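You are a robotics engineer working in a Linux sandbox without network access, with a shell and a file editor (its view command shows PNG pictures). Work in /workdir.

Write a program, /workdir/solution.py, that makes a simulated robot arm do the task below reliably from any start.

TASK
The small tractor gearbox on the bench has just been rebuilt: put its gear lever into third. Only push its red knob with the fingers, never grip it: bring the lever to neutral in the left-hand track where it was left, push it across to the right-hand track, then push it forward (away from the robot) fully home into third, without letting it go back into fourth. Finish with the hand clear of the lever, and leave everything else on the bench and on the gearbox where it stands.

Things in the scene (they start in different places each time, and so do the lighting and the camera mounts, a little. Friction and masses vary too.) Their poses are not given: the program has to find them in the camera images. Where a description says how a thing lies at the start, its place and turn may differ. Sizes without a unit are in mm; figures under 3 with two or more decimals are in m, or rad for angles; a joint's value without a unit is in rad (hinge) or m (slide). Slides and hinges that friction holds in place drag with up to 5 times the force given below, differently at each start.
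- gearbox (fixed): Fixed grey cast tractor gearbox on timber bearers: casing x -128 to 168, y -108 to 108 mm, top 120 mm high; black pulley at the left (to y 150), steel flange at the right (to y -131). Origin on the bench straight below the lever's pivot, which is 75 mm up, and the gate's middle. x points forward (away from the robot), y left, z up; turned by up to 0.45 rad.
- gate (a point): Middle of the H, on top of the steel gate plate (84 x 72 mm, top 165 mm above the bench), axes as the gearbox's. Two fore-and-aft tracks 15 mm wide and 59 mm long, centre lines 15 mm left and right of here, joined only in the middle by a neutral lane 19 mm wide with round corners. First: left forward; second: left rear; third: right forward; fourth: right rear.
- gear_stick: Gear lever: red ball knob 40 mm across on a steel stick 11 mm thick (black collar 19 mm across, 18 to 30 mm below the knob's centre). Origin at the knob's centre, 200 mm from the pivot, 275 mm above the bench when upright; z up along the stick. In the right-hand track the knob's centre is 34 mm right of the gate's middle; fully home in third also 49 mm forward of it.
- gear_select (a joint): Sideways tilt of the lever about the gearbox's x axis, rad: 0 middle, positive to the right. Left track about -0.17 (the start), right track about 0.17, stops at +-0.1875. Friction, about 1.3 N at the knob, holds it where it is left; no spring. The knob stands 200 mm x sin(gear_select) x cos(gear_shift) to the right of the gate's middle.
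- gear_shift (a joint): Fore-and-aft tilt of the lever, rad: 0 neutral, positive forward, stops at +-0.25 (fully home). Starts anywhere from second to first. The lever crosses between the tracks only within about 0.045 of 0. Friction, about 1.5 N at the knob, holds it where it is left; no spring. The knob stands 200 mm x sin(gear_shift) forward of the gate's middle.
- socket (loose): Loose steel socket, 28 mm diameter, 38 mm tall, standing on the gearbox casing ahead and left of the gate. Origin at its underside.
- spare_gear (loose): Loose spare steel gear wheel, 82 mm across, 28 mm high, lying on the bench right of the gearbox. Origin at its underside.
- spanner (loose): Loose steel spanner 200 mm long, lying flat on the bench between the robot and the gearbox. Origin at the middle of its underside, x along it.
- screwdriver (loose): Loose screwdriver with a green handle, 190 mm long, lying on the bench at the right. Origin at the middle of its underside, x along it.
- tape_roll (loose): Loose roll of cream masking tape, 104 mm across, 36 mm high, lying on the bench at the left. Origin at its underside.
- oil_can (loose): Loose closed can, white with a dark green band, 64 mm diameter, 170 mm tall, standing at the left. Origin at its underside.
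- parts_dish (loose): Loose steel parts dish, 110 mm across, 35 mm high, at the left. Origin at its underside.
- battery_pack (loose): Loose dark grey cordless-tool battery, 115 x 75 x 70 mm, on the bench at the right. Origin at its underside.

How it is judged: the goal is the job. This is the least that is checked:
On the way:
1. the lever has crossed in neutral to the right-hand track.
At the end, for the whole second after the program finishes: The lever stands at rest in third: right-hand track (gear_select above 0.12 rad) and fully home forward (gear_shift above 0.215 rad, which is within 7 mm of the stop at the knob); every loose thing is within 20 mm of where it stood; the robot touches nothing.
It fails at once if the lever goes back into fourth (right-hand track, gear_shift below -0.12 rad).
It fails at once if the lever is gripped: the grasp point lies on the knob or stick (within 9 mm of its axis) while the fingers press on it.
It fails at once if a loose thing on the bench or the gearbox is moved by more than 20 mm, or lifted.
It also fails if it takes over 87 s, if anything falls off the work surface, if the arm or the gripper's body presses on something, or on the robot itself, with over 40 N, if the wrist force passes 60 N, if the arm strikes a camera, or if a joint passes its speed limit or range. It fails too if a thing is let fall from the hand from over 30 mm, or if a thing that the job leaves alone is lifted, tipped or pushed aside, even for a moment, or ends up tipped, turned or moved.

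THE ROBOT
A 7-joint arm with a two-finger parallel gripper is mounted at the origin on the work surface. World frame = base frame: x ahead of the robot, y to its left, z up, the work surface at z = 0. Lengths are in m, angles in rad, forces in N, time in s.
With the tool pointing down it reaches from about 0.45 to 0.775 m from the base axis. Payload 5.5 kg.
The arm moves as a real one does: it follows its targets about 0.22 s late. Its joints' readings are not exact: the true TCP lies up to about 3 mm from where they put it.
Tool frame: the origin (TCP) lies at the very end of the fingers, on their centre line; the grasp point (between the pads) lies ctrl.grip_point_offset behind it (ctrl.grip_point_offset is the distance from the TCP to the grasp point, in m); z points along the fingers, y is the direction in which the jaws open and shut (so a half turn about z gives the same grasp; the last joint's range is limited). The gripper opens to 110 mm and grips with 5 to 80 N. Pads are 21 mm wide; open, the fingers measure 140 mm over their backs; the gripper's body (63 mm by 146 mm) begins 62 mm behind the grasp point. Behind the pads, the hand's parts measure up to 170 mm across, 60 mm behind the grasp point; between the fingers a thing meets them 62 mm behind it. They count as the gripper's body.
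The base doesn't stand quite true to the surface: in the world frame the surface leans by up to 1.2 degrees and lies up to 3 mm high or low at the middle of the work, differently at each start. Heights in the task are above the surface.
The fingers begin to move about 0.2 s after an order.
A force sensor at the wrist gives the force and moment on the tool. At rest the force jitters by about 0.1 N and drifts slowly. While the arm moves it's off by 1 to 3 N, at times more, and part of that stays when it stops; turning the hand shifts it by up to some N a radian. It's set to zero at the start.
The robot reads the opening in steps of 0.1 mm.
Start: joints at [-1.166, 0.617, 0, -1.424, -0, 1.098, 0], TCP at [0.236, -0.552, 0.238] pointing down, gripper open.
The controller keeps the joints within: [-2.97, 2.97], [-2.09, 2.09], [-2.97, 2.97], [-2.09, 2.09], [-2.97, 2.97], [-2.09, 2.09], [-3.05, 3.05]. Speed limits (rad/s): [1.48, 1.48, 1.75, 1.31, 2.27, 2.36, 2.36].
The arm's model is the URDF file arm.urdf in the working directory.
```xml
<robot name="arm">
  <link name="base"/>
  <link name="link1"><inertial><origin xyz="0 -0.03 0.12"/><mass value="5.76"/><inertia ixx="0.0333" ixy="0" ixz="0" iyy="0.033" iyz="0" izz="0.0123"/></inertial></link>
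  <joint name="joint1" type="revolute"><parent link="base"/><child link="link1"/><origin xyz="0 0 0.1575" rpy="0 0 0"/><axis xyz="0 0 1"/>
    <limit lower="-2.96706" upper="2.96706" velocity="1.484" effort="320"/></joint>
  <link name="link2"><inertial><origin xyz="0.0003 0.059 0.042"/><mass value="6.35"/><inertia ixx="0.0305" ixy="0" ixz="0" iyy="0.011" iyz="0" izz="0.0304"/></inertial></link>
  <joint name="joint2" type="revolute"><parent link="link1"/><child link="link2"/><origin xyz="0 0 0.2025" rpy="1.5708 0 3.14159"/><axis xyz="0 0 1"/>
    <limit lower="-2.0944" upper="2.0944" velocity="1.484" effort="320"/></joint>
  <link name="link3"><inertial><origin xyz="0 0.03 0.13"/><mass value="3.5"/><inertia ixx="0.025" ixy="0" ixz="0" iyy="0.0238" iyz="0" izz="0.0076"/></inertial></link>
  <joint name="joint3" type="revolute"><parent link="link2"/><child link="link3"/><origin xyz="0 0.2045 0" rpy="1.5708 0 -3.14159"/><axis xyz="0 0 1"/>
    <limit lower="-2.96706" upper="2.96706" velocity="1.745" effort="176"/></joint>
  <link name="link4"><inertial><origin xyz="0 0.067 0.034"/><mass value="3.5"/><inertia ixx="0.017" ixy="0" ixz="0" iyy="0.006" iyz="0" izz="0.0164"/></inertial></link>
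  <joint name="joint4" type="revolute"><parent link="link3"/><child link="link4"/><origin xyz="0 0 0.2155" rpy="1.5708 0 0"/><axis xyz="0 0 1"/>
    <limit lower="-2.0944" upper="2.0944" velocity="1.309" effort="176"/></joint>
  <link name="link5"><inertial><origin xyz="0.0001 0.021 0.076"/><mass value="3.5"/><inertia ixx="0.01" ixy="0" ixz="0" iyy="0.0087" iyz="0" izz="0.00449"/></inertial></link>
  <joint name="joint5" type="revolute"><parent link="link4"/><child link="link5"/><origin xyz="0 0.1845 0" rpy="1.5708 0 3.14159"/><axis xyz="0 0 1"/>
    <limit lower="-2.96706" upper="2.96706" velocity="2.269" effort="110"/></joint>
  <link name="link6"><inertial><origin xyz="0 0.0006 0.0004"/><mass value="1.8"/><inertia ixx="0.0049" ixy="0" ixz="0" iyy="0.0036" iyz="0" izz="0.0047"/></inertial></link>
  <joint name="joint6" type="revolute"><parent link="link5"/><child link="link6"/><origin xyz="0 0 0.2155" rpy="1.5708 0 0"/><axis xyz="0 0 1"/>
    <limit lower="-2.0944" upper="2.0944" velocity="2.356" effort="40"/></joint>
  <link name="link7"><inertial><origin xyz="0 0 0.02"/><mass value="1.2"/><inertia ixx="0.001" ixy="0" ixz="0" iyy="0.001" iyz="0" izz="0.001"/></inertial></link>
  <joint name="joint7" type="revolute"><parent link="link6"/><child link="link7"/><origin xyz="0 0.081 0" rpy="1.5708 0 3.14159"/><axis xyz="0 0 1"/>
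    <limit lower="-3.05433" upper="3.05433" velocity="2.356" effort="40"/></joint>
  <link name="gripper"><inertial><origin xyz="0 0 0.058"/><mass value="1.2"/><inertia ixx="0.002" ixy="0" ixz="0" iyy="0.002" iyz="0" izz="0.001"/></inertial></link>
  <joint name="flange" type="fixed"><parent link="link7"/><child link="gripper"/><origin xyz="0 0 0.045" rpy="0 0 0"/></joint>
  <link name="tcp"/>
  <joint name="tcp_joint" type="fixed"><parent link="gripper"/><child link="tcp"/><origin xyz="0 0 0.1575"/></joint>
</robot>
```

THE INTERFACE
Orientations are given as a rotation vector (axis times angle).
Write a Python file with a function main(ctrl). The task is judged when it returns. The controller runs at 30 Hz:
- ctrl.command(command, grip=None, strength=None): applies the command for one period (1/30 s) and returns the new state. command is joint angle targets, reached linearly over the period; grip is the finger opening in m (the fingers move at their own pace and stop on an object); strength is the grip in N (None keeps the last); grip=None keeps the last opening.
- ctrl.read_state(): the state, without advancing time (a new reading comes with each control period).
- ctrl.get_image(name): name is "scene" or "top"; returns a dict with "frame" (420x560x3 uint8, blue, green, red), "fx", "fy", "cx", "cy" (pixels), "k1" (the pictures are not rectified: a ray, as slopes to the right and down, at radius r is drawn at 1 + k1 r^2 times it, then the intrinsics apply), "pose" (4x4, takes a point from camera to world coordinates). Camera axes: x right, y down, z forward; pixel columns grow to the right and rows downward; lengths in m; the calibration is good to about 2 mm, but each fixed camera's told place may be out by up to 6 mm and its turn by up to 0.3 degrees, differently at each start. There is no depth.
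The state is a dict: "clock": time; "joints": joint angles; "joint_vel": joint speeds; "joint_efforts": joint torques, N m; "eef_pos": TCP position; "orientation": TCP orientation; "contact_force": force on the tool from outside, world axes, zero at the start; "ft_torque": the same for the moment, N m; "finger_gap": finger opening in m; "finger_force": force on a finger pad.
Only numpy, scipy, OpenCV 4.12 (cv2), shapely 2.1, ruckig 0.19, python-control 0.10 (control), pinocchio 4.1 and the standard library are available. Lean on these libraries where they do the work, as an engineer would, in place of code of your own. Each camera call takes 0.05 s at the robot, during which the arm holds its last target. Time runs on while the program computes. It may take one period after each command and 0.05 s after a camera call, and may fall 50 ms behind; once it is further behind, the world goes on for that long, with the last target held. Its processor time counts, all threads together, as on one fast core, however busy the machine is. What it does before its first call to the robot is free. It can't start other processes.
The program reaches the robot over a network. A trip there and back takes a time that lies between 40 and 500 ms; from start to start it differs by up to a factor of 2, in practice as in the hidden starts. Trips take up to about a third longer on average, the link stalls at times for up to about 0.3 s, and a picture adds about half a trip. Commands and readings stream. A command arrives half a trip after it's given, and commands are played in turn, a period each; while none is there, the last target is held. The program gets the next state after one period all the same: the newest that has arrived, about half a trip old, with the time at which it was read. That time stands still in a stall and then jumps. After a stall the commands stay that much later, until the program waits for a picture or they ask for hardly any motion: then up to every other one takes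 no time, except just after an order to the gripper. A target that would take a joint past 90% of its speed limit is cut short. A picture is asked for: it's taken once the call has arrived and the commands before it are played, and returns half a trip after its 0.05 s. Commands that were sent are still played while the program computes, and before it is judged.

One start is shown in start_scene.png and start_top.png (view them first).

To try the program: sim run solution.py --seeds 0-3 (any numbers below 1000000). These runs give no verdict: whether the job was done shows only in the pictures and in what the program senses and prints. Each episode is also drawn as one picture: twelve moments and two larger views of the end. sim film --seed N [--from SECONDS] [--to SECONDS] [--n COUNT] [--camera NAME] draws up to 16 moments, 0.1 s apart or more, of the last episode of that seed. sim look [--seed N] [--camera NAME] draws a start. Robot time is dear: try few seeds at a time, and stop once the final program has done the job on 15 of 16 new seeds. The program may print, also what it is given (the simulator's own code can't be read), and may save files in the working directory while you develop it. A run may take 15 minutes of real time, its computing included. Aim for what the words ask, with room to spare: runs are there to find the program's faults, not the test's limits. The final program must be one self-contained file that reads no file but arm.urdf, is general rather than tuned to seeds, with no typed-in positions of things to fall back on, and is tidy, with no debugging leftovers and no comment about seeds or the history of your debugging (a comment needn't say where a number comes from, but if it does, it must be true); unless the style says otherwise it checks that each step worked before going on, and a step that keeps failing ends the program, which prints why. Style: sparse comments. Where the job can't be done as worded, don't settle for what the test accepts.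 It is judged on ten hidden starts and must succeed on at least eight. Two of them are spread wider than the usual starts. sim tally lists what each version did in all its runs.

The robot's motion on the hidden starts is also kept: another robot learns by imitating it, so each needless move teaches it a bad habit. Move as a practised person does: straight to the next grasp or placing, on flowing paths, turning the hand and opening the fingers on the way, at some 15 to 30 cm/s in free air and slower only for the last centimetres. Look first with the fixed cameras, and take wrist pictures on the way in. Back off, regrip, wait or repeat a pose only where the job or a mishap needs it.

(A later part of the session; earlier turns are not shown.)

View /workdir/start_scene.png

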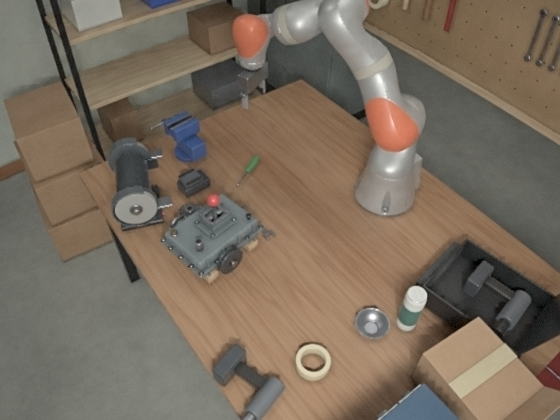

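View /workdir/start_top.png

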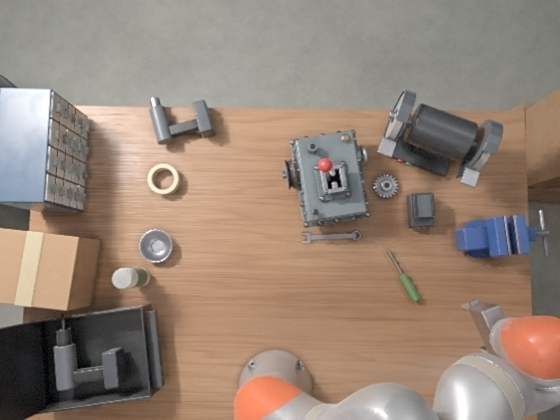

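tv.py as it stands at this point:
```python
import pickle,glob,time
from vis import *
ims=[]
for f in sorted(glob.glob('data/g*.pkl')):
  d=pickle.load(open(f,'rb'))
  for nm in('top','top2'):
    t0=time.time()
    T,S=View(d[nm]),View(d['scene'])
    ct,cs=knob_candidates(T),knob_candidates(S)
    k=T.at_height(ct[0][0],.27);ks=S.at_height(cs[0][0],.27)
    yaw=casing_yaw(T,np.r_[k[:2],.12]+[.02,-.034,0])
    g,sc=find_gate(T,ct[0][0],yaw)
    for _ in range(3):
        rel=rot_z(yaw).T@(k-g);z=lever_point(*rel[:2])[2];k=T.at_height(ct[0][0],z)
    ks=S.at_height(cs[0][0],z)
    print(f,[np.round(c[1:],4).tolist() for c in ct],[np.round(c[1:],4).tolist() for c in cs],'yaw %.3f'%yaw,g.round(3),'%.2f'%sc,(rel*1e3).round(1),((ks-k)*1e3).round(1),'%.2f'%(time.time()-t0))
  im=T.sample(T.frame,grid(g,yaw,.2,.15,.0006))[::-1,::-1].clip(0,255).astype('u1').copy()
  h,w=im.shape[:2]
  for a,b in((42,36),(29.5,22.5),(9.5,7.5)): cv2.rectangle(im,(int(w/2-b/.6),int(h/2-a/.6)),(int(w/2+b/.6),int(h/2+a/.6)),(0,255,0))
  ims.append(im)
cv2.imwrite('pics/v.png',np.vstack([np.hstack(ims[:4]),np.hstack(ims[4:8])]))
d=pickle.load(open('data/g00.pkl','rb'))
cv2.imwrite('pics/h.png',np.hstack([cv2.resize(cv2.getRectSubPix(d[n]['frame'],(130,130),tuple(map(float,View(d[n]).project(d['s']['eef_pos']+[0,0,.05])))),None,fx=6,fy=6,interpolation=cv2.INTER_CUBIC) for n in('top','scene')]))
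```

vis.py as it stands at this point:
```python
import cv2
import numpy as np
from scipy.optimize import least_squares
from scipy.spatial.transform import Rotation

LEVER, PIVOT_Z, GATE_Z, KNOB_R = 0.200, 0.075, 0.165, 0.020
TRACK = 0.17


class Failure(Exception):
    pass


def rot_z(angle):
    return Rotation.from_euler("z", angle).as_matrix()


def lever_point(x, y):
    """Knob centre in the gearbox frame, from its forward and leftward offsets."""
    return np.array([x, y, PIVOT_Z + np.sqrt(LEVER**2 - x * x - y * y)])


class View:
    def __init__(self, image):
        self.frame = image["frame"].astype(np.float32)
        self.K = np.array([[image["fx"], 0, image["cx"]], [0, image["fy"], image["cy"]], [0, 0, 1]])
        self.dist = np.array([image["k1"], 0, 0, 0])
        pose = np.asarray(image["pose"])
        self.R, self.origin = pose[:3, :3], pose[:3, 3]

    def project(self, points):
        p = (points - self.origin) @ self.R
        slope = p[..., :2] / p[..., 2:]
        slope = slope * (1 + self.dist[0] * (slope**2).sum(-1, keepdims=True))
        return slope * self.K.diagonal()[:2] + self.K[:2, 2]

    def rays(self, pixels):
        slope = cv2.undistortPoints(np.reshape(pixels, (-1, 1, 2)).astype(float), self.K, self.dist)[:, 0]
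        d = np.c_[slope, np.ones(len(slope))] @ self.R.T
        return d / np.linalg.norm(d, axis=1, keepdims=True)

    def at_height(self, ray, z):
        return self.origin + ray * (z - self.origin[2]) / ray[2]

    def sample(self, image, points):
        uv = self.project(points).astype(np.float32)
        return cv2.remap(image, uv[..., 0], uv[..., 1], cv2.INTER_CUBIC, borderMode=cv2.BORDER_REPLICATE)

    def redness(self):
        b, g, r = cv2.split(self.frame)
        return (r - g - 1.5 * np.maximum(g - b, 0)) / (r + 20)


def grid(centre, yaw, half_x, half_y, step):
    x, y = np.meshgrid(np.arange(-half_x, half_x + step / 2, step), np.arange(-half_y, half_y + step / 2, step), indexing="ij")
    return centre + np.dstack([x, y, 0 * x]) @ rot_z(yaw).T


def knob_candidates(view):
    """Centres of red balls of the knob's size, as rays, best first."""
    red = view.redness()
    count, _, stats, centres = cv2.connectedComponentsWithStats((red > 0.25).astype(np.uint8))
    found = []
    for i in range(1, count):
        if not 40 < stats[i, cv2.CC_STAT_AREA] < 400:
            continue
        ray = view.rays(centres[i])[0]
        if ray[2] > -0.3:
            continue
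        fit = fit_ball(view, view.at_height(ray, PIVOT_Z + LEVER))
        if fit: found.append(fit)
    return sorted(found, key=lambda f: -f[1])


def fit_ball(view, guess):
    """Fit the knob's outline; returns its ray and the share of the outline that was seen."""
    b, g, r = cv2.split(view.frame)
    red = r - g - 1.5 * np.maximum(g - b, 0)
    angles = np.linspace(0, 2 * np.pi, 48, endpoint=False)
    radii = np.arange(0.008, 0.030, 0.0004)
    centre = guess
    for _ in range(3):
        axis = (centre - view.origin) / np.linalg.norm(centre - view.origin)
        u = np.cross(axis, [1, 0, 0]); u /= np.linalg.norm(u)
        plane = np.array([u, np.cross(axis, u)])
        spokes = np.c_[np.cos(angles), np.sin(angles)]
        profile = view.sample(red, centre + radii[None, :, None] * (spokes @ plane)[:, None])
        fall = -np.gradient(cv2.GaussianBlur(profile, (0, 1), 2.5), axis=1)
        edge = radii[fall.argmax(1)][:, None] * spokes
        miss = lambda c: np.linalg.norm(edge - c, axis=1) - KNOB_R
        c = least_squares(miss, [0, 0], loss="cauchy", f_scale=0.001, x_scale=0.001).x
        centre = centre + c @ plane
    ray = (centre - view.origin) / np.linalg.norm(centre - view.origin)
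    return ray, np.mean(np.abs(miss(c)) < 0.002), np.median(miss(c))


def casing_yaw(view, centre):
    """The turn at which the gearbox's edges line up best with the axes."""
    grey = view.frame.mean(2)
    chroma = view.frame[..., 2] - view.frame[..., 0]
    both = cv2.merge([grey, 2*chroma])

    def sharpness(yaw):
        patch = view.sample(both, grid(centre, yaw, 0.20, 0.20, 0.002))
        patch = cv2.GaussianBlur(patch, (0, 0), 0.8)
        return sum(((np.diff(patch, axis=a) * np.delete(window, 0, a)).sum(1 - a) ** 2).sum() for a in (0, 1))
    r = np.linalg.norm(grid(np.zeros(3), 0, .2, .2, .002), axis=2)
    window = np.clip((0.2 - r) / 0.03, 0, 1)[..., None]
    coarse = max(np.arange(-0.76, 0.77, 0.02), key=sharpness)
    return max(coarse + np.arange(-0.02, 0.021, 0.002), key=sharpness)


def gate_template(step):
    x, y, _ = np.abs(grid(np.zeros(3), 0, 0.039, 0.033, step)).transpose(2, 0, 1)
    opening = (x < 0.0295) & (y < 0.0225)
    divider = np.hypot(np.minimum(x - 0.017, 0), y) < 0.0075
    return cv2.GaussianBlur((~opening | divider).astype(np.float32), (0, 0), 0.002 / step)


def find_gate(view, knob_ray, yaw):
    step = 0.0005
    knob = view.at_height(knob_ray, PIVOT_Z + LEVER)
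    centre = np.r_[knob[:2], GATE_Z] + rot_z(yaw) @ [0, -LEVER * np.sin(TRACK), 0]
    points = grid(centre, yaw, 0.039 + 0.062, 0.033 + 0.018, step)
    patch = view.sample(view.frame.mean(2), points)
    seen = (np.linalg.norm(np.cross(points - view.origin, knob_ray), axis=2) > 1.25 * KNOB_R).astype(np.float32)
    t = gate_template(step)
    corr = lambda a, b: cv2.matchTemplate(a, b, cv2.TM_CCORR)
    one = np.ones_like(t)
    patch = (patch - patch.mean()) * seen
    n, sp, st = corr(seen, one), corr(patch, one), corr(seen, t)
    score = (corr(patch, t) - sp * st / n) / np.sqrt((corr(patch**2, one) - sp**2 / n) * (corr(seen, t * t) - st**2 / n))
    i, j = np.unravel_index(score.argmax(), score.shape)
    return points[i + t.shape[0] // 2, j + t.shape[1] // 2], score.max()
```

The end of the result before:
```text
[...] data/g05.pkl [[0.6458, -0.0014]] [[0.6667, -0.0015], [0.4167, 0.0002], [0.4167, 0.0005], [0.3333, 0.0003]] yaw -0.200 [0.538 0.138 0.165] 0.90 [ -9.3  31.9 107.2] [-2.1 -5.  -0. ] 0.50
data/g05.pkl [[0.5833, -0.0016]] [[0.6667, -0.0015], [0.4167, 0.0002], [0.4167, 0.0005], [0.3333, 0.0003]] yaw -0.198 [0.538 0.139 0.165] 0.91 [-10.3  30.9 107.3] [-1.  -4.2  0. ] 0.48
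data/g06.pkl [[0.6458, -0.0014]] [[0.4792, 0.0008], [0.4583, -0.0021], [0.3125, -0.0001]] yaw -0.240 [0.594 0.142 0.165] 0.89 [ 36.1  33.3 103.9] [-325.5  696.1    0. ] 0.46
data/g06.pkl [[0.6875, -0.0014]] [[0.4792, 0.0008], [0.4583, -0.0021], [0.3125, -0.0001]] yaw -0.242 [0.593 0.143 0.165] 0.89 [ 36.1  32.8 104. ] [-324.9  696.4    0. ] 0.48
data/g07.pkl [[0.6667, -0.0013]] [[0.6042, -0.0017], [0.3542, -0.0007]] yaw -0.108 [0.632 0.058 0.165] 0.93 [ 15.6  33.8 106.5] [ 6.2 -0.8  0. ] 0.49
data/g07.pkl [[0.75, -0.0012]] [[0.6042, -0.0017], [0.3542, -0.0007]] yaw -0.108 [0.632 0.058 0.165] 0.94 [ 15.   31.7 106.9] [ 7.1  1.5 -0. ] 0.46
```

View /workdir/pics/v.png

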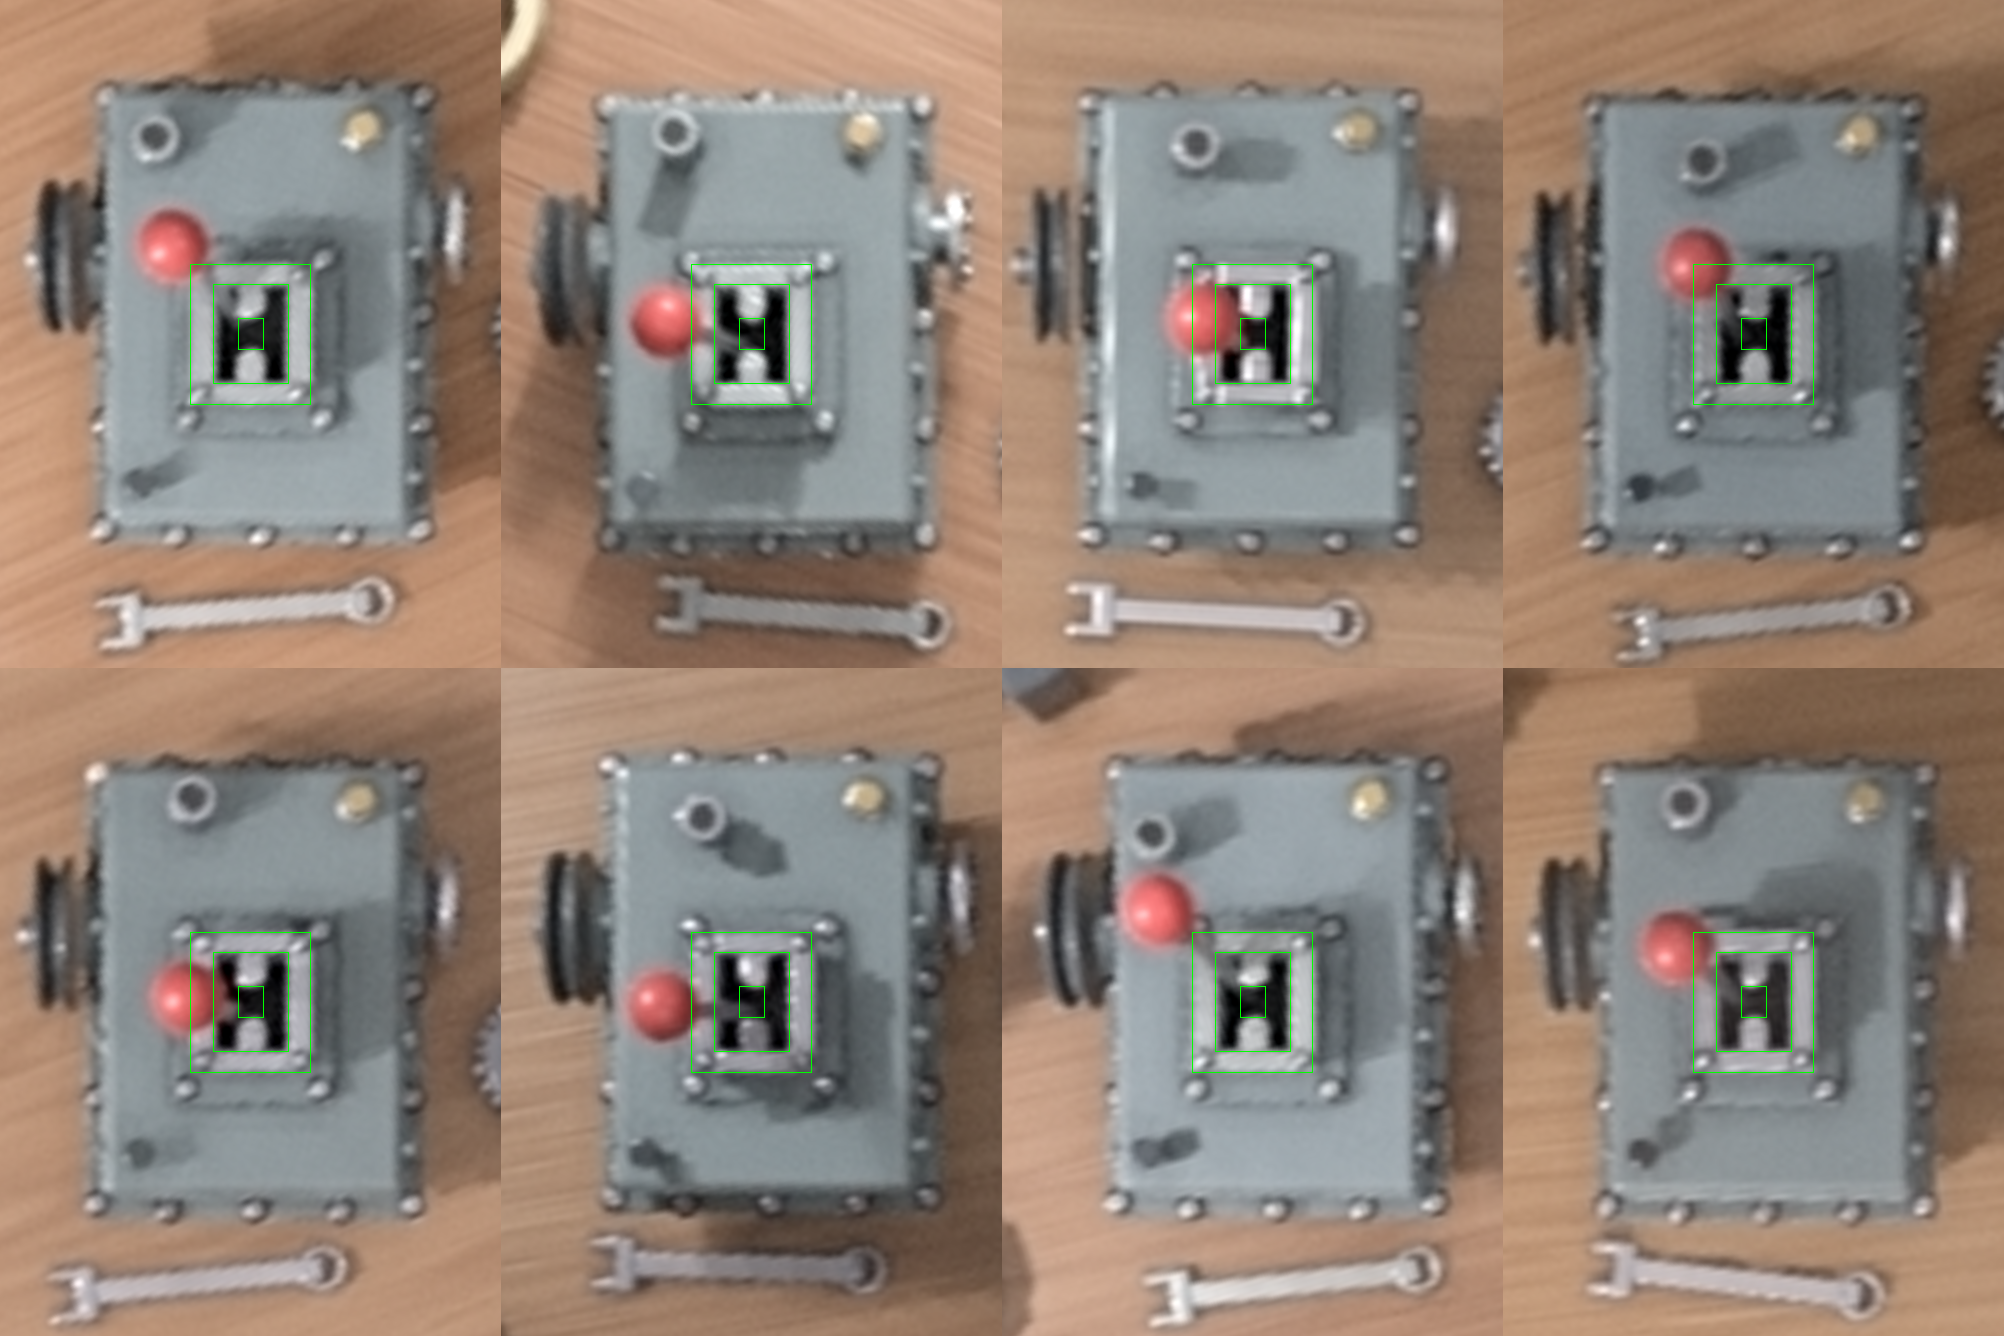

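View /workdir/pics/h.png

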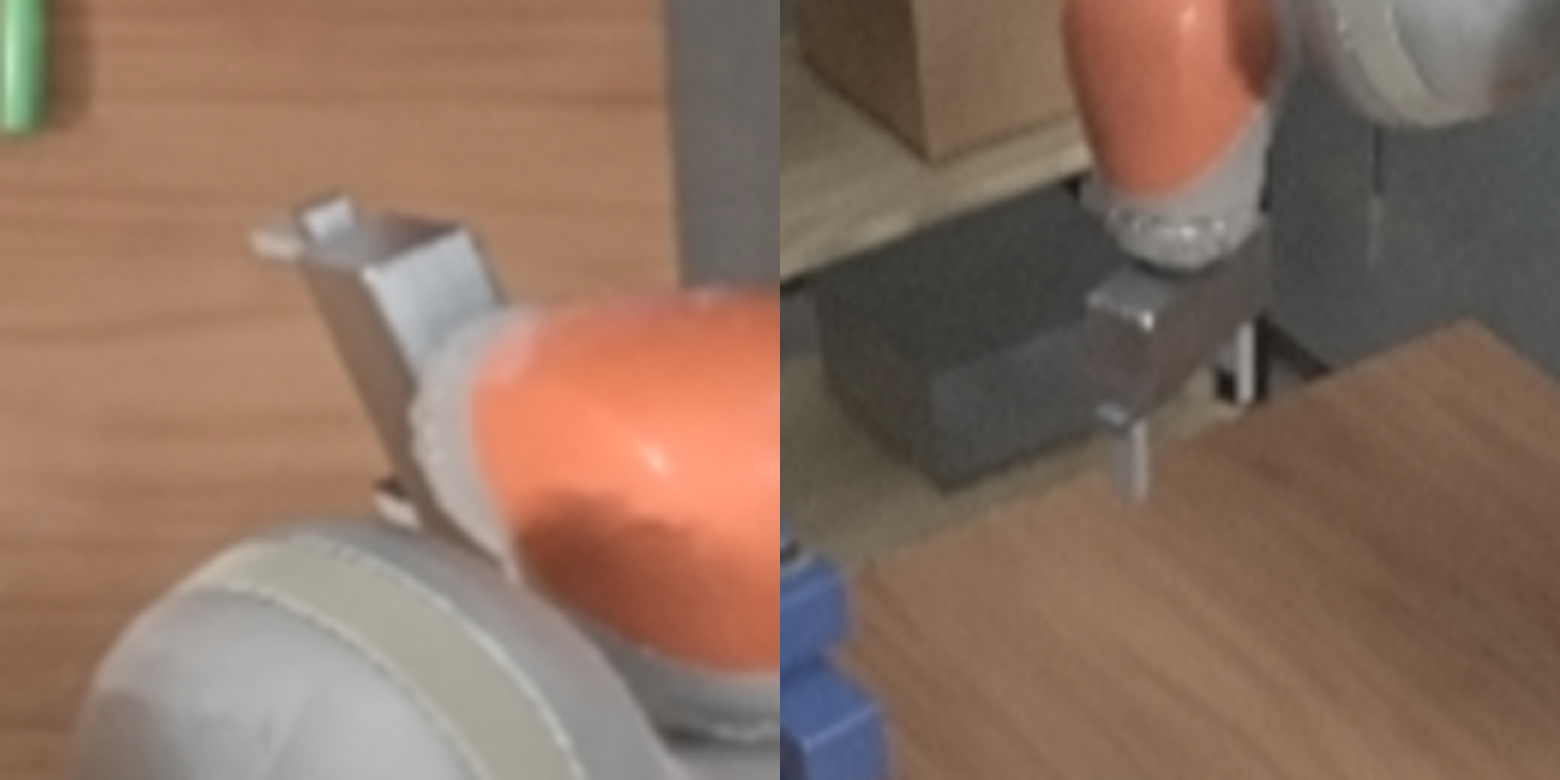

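```bash
cd /workdir; cat > tr.py <<'E'
import pickle,glob
from vis import *
cols=[]
for f in sorted(glob.glob('data/g*.pkl')):
    d=pickle.load(open(f,'rb'))
    T,S=View(d['top']),View(d['scene'])
    k=T.at_height(knob_candidates(T)[0][0],.27);r=[]
    for V in(T,S):
        u,v=V.project(k).astype(int);sl=np.s_[v-15:v+15,u-15:u+15]
        r+= [V.frame[sl],np.dstack([V.redness()[sl]*300+50]*3)]
    cols.append(np.vstack(r))
cv2.imwrite('pics/v.png',cv2.resize(np.hstack(cols).clip(0,255).astype('u1'),None,fx=8,fy=8,interpolation=0))
E
python3 tr.py
```

View /workdir/pics/v.png

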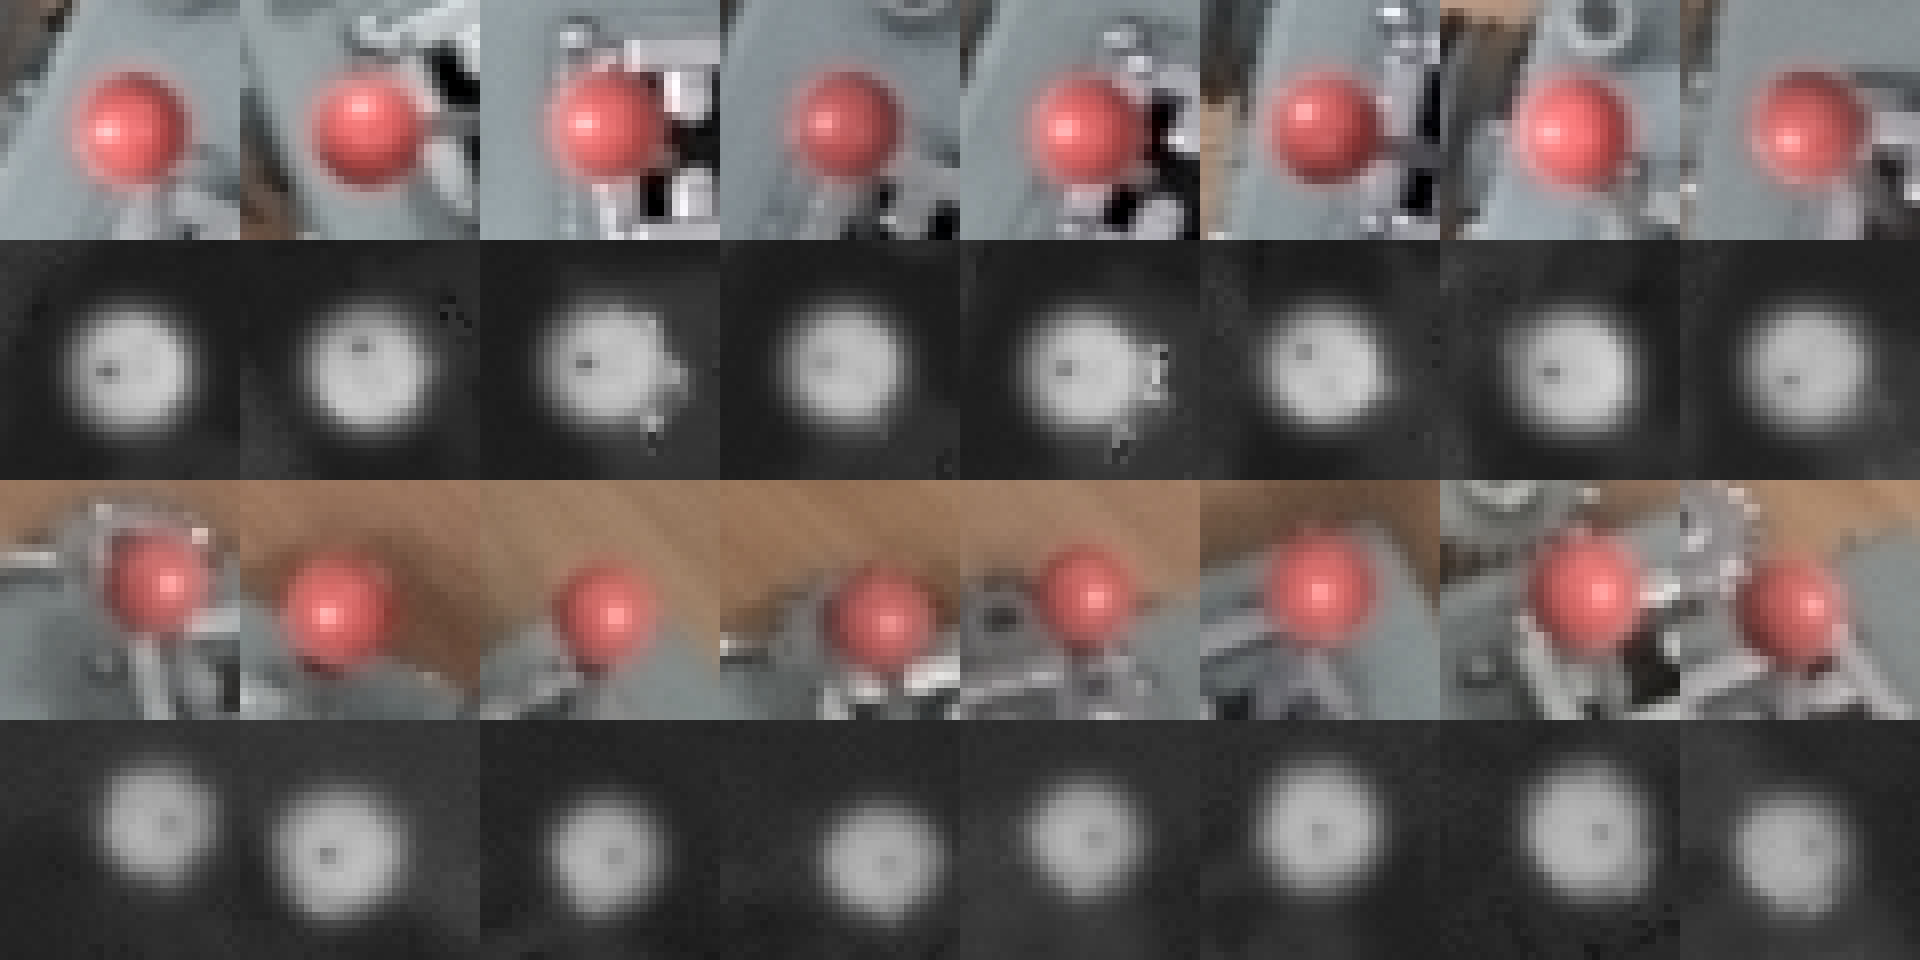

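```bash
cd /workdir; python3 - <<'E'
s=open('vis.py').read()
a=s.index('def knob_candidates');b=s.index('def casing_yaw')
s=s[:a]+'''def knob_rays(view):
    """Rays to the round red blobs of the knob's size."""
    red = view.redness()
    count, labels, stats, centres = cv2.connectedComponentsWithStats((red > 0.2).astype(np.uint8))
    rays = []
    for i in range(1, count):
        ray = view.rays(centres[i])[0]
        distance = np.linalg.norm(view.at_height(ray, PIVOT_Z + LEVER) - view.origin)
        expected = np.pi * (view.K[0, 0] * KNOB_R / distance) ** 2
        _, _, width, height, area = stats[i]
        if not (0.5 < area / expected < 1.8 and 0.65 < width / height < 1.55):
            continue
        v, u = np.nonzero(cv2.dilate((labels == i).astype(np.uint8), np.ones((5, 5))))
        weight = np.clip((red[v, u] / np.percentile(red[labels == i], 80) - 0.3) / 0.4, 0, 1)
        rays.append(view.rays(np.average(np.c_[u, v], axis=0, weights=weight))[0])
    return rays


'''+s[b:]
s=s.replace('(r + 20)','(r + 60)')
open('vis.py','w').write(s)
E
cat > tv.py <<'E'
import pickle,glob,time
from vis import *
for f in sorted(glob.glob('data/g*.pkl')):
  d=pickle.load(open(f,'rb'))
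  for nm in('top','top2'):
    T,S=View(d[nm]),View(d['scene'])
    ct,cs=knob_rays(T),knob_rays(S)
    k=T.at_height(ct[0],.27)
    yaw=casing_yaw(T,np.r_[k[:2],.12]+[.02,-.034,0])
    g,sc=find_gate(T,ct[0],yaw)
    for _ in range(3):
        rel=rot_z(yaw).T@(k-g);z=lever_point(*rel[:2])[2];k=T.at_height(ct[0],z)
    print(f,len(ct),'yaw %.3f'%yaw,g.round(3),'%.2f'%sc,(rel*1e3).round(1),[((S.at_height(c,z)-k)*1e3).round(1)[:2] for c in cs])
E
python3 tv.py
cat vis.py > exp.py; cat >> exp.py <<'E'

import pinocchio as pin, pickle, glob
from ruckig import Ruckig, InputParameter, OutputParameter, Result
def main(ctrl):
    model=pin.buildModelFromUrdf('arm.urdf');data=model.createData();fid=model.getFrameId('tcp')
    imgs={n:ctrl.get_image(n) for n in('top','scene')}
    T,S=View(imgs['top']),View(imgs['scene'])
    ray=knob_rays(T)[0];k=T.at_height(ray,.27)
    yaw=casing_yaw(T,np.r_[k[:2],.12]+[.02,-.034,0]);g,sc=find_gate(T,ray,yaw);R=rot_z(yaw)
    for _ in range(3):
        rel=R.T@(k-g);kl=lever_point(*rel[:2]);k=T.at_height(ray,kl[2])
    ks=min((S.at_height(c,kl[2]) for c in knob_rays(S)),key=lambda p:np.linalg.norm(p-k))
    print(kl,yaw,k,ks-k)
    O=k+.35*(ks-k)-R@kl
    st=ctrl.read_state();q=st['joints'].copy();log=[]
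    R0=Rotation.from_rotvec(st['orientation']).as_matrix()
    cur=np.r_[R.T@(st['eef_pos']-O),np.arctan2(-R0[1,0],-R0[0,0])]
    def send(c,tag):
        nonlocal q
        M=pin.SE3(rot_z(c[3])@np.diag([-1.,1,-1]),O+R@c[:3])
        for _ in range(3):
            J=pin.computeFrameJacobian(model,data,q,fid,pin.LOCAL);pin.framesForwardKinematics(model,data,q)
            e=pin.log6(data.oMf[fid].actInv(M)).vector;J[:,2]=0
            q=q+J.T@np.linalg.solve(J@J.T+1e-6*np.eye(6),e)
        s=ctrl.command(q,grip=0.0,strength=30)
        log.append(np.r_[tag,s['clock'],c[:3],R.T@(s['eef_pos']-O),R.T@s['contact_force'],R.T@s['ft_torque'],s['finger_gap'],s['finger_force']])
        return s
    def go(p,v,tag,fmax=25):
        nonlocal cur
        p=np.r_[p,yaw];L=np.linalg.norm((p-cur)[:3]);a=cur.copy()
        o,i,u=Ruckig(1,1/30),InputParameter(1),OutputParameter(1)
        i.target_position=[L];i.max_velocity=[v];i.max_acceleration=[.5];i.max_jerk=[3]
        while True:
            r=o.update(i,u);u.pass_to_input(i);cur=a+(p-a)*u.new_position[0]/L
            s=send(cur,tag)
            if r!=Result.Working or np.linalg.norm(s['contact_force'])>fmax:break
    def hold(n,tag):
        for _ in range(n):send(cur,tag)
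    def snap(n):
        imgs[n]=[ctrl.get_image(c) for c in('top','scene')]
    sg=np.sign(kl[0]);z=.259;x0,y0=kl[:2]
    go([x0+sg*.05,y0,.33],.25,0);go([x0+sg*.05,y0,z],.15,0)
    go([sg*.0305,y0,z],.04,1);hold(10,1);snap('a')
    go([sg*.046,y0,z],.1,2);go([sg*.046,y0+.055,z],.1,2);go([0,y0+.055,z],.1,2);snap('b')
    go([0,-.027+.035,z],.04,3);hold(10,3);snap('c')
    go([0,.025,z],.1,4);go([-.05,.025,z],.1,4);go([-.05,-.033,z],.1,4);snap('d')
    go([.036-.0305,-.033,z],.04,5);go([.065-.0305,-.033,z],.005,6,14);hold(20,7)
    go(cur[:3]-[.02,0,0],.05,8);go(cur[:3]+[-.03,0,.06],.2,8);snap('e')
    pickle.dump((np.array(log),imgs,O,R,kl),open('data/e%02d.pkl'%len(glob.glob('data/e*')),'wb'))
E
cat > pl.py <<'E'
import pickle,sys,numpy as np,cv2
from vis import *
def plot(t,ys,h=300,w=1900,title=''):
    im=np.full((h,w,3),255,'u1');lo,hi=np.min(ys),np.max(ys);X=lambda t_:40+(t_-t[0])/(t[-1]-t[0])*(w-50);Y=lambda y:h-10-(y-lo)/(hi-lo)*(h-20)
    stp=10**np.floor(np.log10((hi-lo)/2));stp*=2 if (hi-lo)/stp>12 else 1
    for y in np.arange(np.ceil(lo/stp)*stp,hi,stp):cv2.line(im,(40,int(Y(y))),(w,int(Y(y))),(220,)*3);cv2.putText(im,'%g'%round(y,4),(0,int(Y(y))),0,.4,0)
    for x in np.arange(np.ceil(t[0]),t[-1]):cv2.line(im,(int(X(x)),0),(int(X(x)),h),(220,)*3);cv2.putText(im,'%d'%x,(int(X(x)),h-1),0,.4,0)
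    for y,c in zip(ys,[(0,0,255),(0,150,0),(255,0,0),(150,150,255),(120,220,120),(255,170,170)]):cv2.polylines(im,[np.c_[X(t),Y(y)].astype('i4')],0,c,1,16)
    cv2.putText(im,title,(60,15),0,.5,0);return im
if __name__=='__main__':
  out=[];sn=[]
  for f in sys.argv[1:]:
    L,imgs,O,R,kl=pickle.load(open(f,'rb'))
    out+=[plot(L[:,1],(L[:,[5,6,7,2,3,4]].T*1e3).clip(-70,100)),plot(L[:,1],L[:,8:11].T,400)]
    for j in(0,1): sn.append(np.hstack([cv2.resize(cv2.getRectSubPix(imgs[n][j]['frame'],(90,90),tuple(map(float,View(imgs[n][j]).project(O+[0,0,.28])))),None,fx=4,fy=4,interpolation=2) for n in 'abcde']))
  cv2.imwrite('pics/p.png',np.vstack(out));cv2.imwrite('pics/v.png',np.vstack(sn))
E
sim run exp.py --seeds 0-0;sim run exp.py --seeds 7-7; python3 pl.py data/e00.pkl data/e01.pkl
```

View /workdir/pics/p.png

View /workdir/pics/v.png

```text
data/g00.pkl 1 yaw -0.434 [0.543 0.043 0.165] 0.92 [ 41.3  31.3 103.2] [array([-17.7,  -4.8]), array([-294.8,  827.5])]
data/g00.pkl 1 yaw -0.434 [0.543 0.043 0.165] 0.91 [ 41.3  31.3 103.2] [array([-17.7,  -4.8]), array([-294.8,  827.5])]
data/g01.pkl 1 yaw 0.398 [0.493 0.19  0.165] 0.92 [ -6.1  33.3 107.1] [array([ 9.7, -4.1])]
data/g01.pkl 1 yaw 0.396 [0.493 0.19  0.165] 0.92 [ -6.1  33.3 107.1] [array([ 9.6, -4. ])]
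data/g02.pkl 1 yaw 0.072 [ 0.583 -0.077  0.165] 0.91 [ -8.6  30.8 107.4] [array([3.3, 7.8]), array([-242.3,  910.3])]
data/g02.pkl 1 yaw 0.072 [ 0.583 -0.077  0.165] 0.91 [ -8.6  30.8 107.4] [array([3.3, 7.8]), array([-242.3,  910.3])]
data/g03.pkl 1 yaw -0.368 [ 0.58  -0.083  0.165] 0.92 [ 21.7  31.  106.4] [array([-5. , 12.9]), array([-285.2,  930.4])]
data/g03.pkl 1 yaw -0.366 [ 0.58  -0.083  0.165] 0.92 [ 21.7  31.  106.4] [array([-5. , 12.9]), array([-285.2,  930.4])]
data/g04.pkl 1 yaw -0.380 [ 0.559 -0.075  0.165] 0.94 [-10.1  31.9 107.2] [array([ 0.4, -0.2])]
data/g04.pkl 1 yaw -0.380 [ 0.559 -0.075  0.165] 0.94 [-10.1  31.9 107.2] [array([ 0.4, -0.1])]
data/g05.pkl 1 yaw -0.200 [0.538 0.138 0.165] 0.90 [-10.8  32.4 107.1] [array([-0.6, -6. ])]
data/g05.pkl 1 yaw -0.200 [0.538 0.138 0.165] 0.90 [-10.8  32.4 107.1] [array([-0.7, -6. ])]
data/g06.pkl 1 yaw -0.238 [0.593 0.143 0.165] 0.89 [ 36.6  31.7 104.1] [array([-8.1,  0.6])]
data/g06.pkl 1 yaw -0.240 [0.594 0.142 0.165] 0.89 [ 36.   31.7 104.2] [array([-8. ,  0.8])]
data/g07.pkl 1 yaw -0.108 [0.632 0.058 0.165] 0.94 [ 14.5  32.2 106.8] [array([7.3, 1.7])]
data/g07.pkl 1 yaw -0.108 [0.632 0.058 0.165] 0.94 [ 14.5  32.2 106.8] [array([7.4, 1.7])]
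seed 0: stopped at 21.44 s: the force at the wrist passed 60 N (21.44 s, 0.62 s of it while the program computed)
  peaks (forces smoothed over 0.04 s; joint_speed as a share of its limit): {'wrist_N': 61.46, 'joint_speed': 0.37}
  printed:
    [0.04125748 0.03133439 0.26817344] -0.4339999999999997 [0.59346337 0.0544765  0.26817344] [-0.0177153  -0.00480033  0.        ]
seed 0 drawn, picture: /workdir/pics/film_9_0.png
1 run
seed 7: ran (27.62 s, 0.45 s of it while the program computed)
  peaks (forces smoothed over 0.04 s; joint_speed as a share of its limit): {'wrist_N': 37.69, 'joint_speed': 0.53}
  printed:
    [0.03656175 0.0317371  0.26905153] -0.23799999999999957 [0.63634936 0.16479006 0.26905153] [-0.0080889   0.00061581  0.        ]
seed 7 drawn, picture: /workdir/pics/film_10_7.png
1 run
Traceback (most recent call last):
  File "/workdir/pl.py", line 13, in <module>
    L,imgs,O,R,kl=pickle.load(open(f,'rb'))
                              ~~~~^^^^^^^^
FileNotFoundError: [Errno 2] No such file or directory: 'data/e01.pkl'
```

```text
The path /workdir/pics/p.png does not exist. Please provide a valid path.
```

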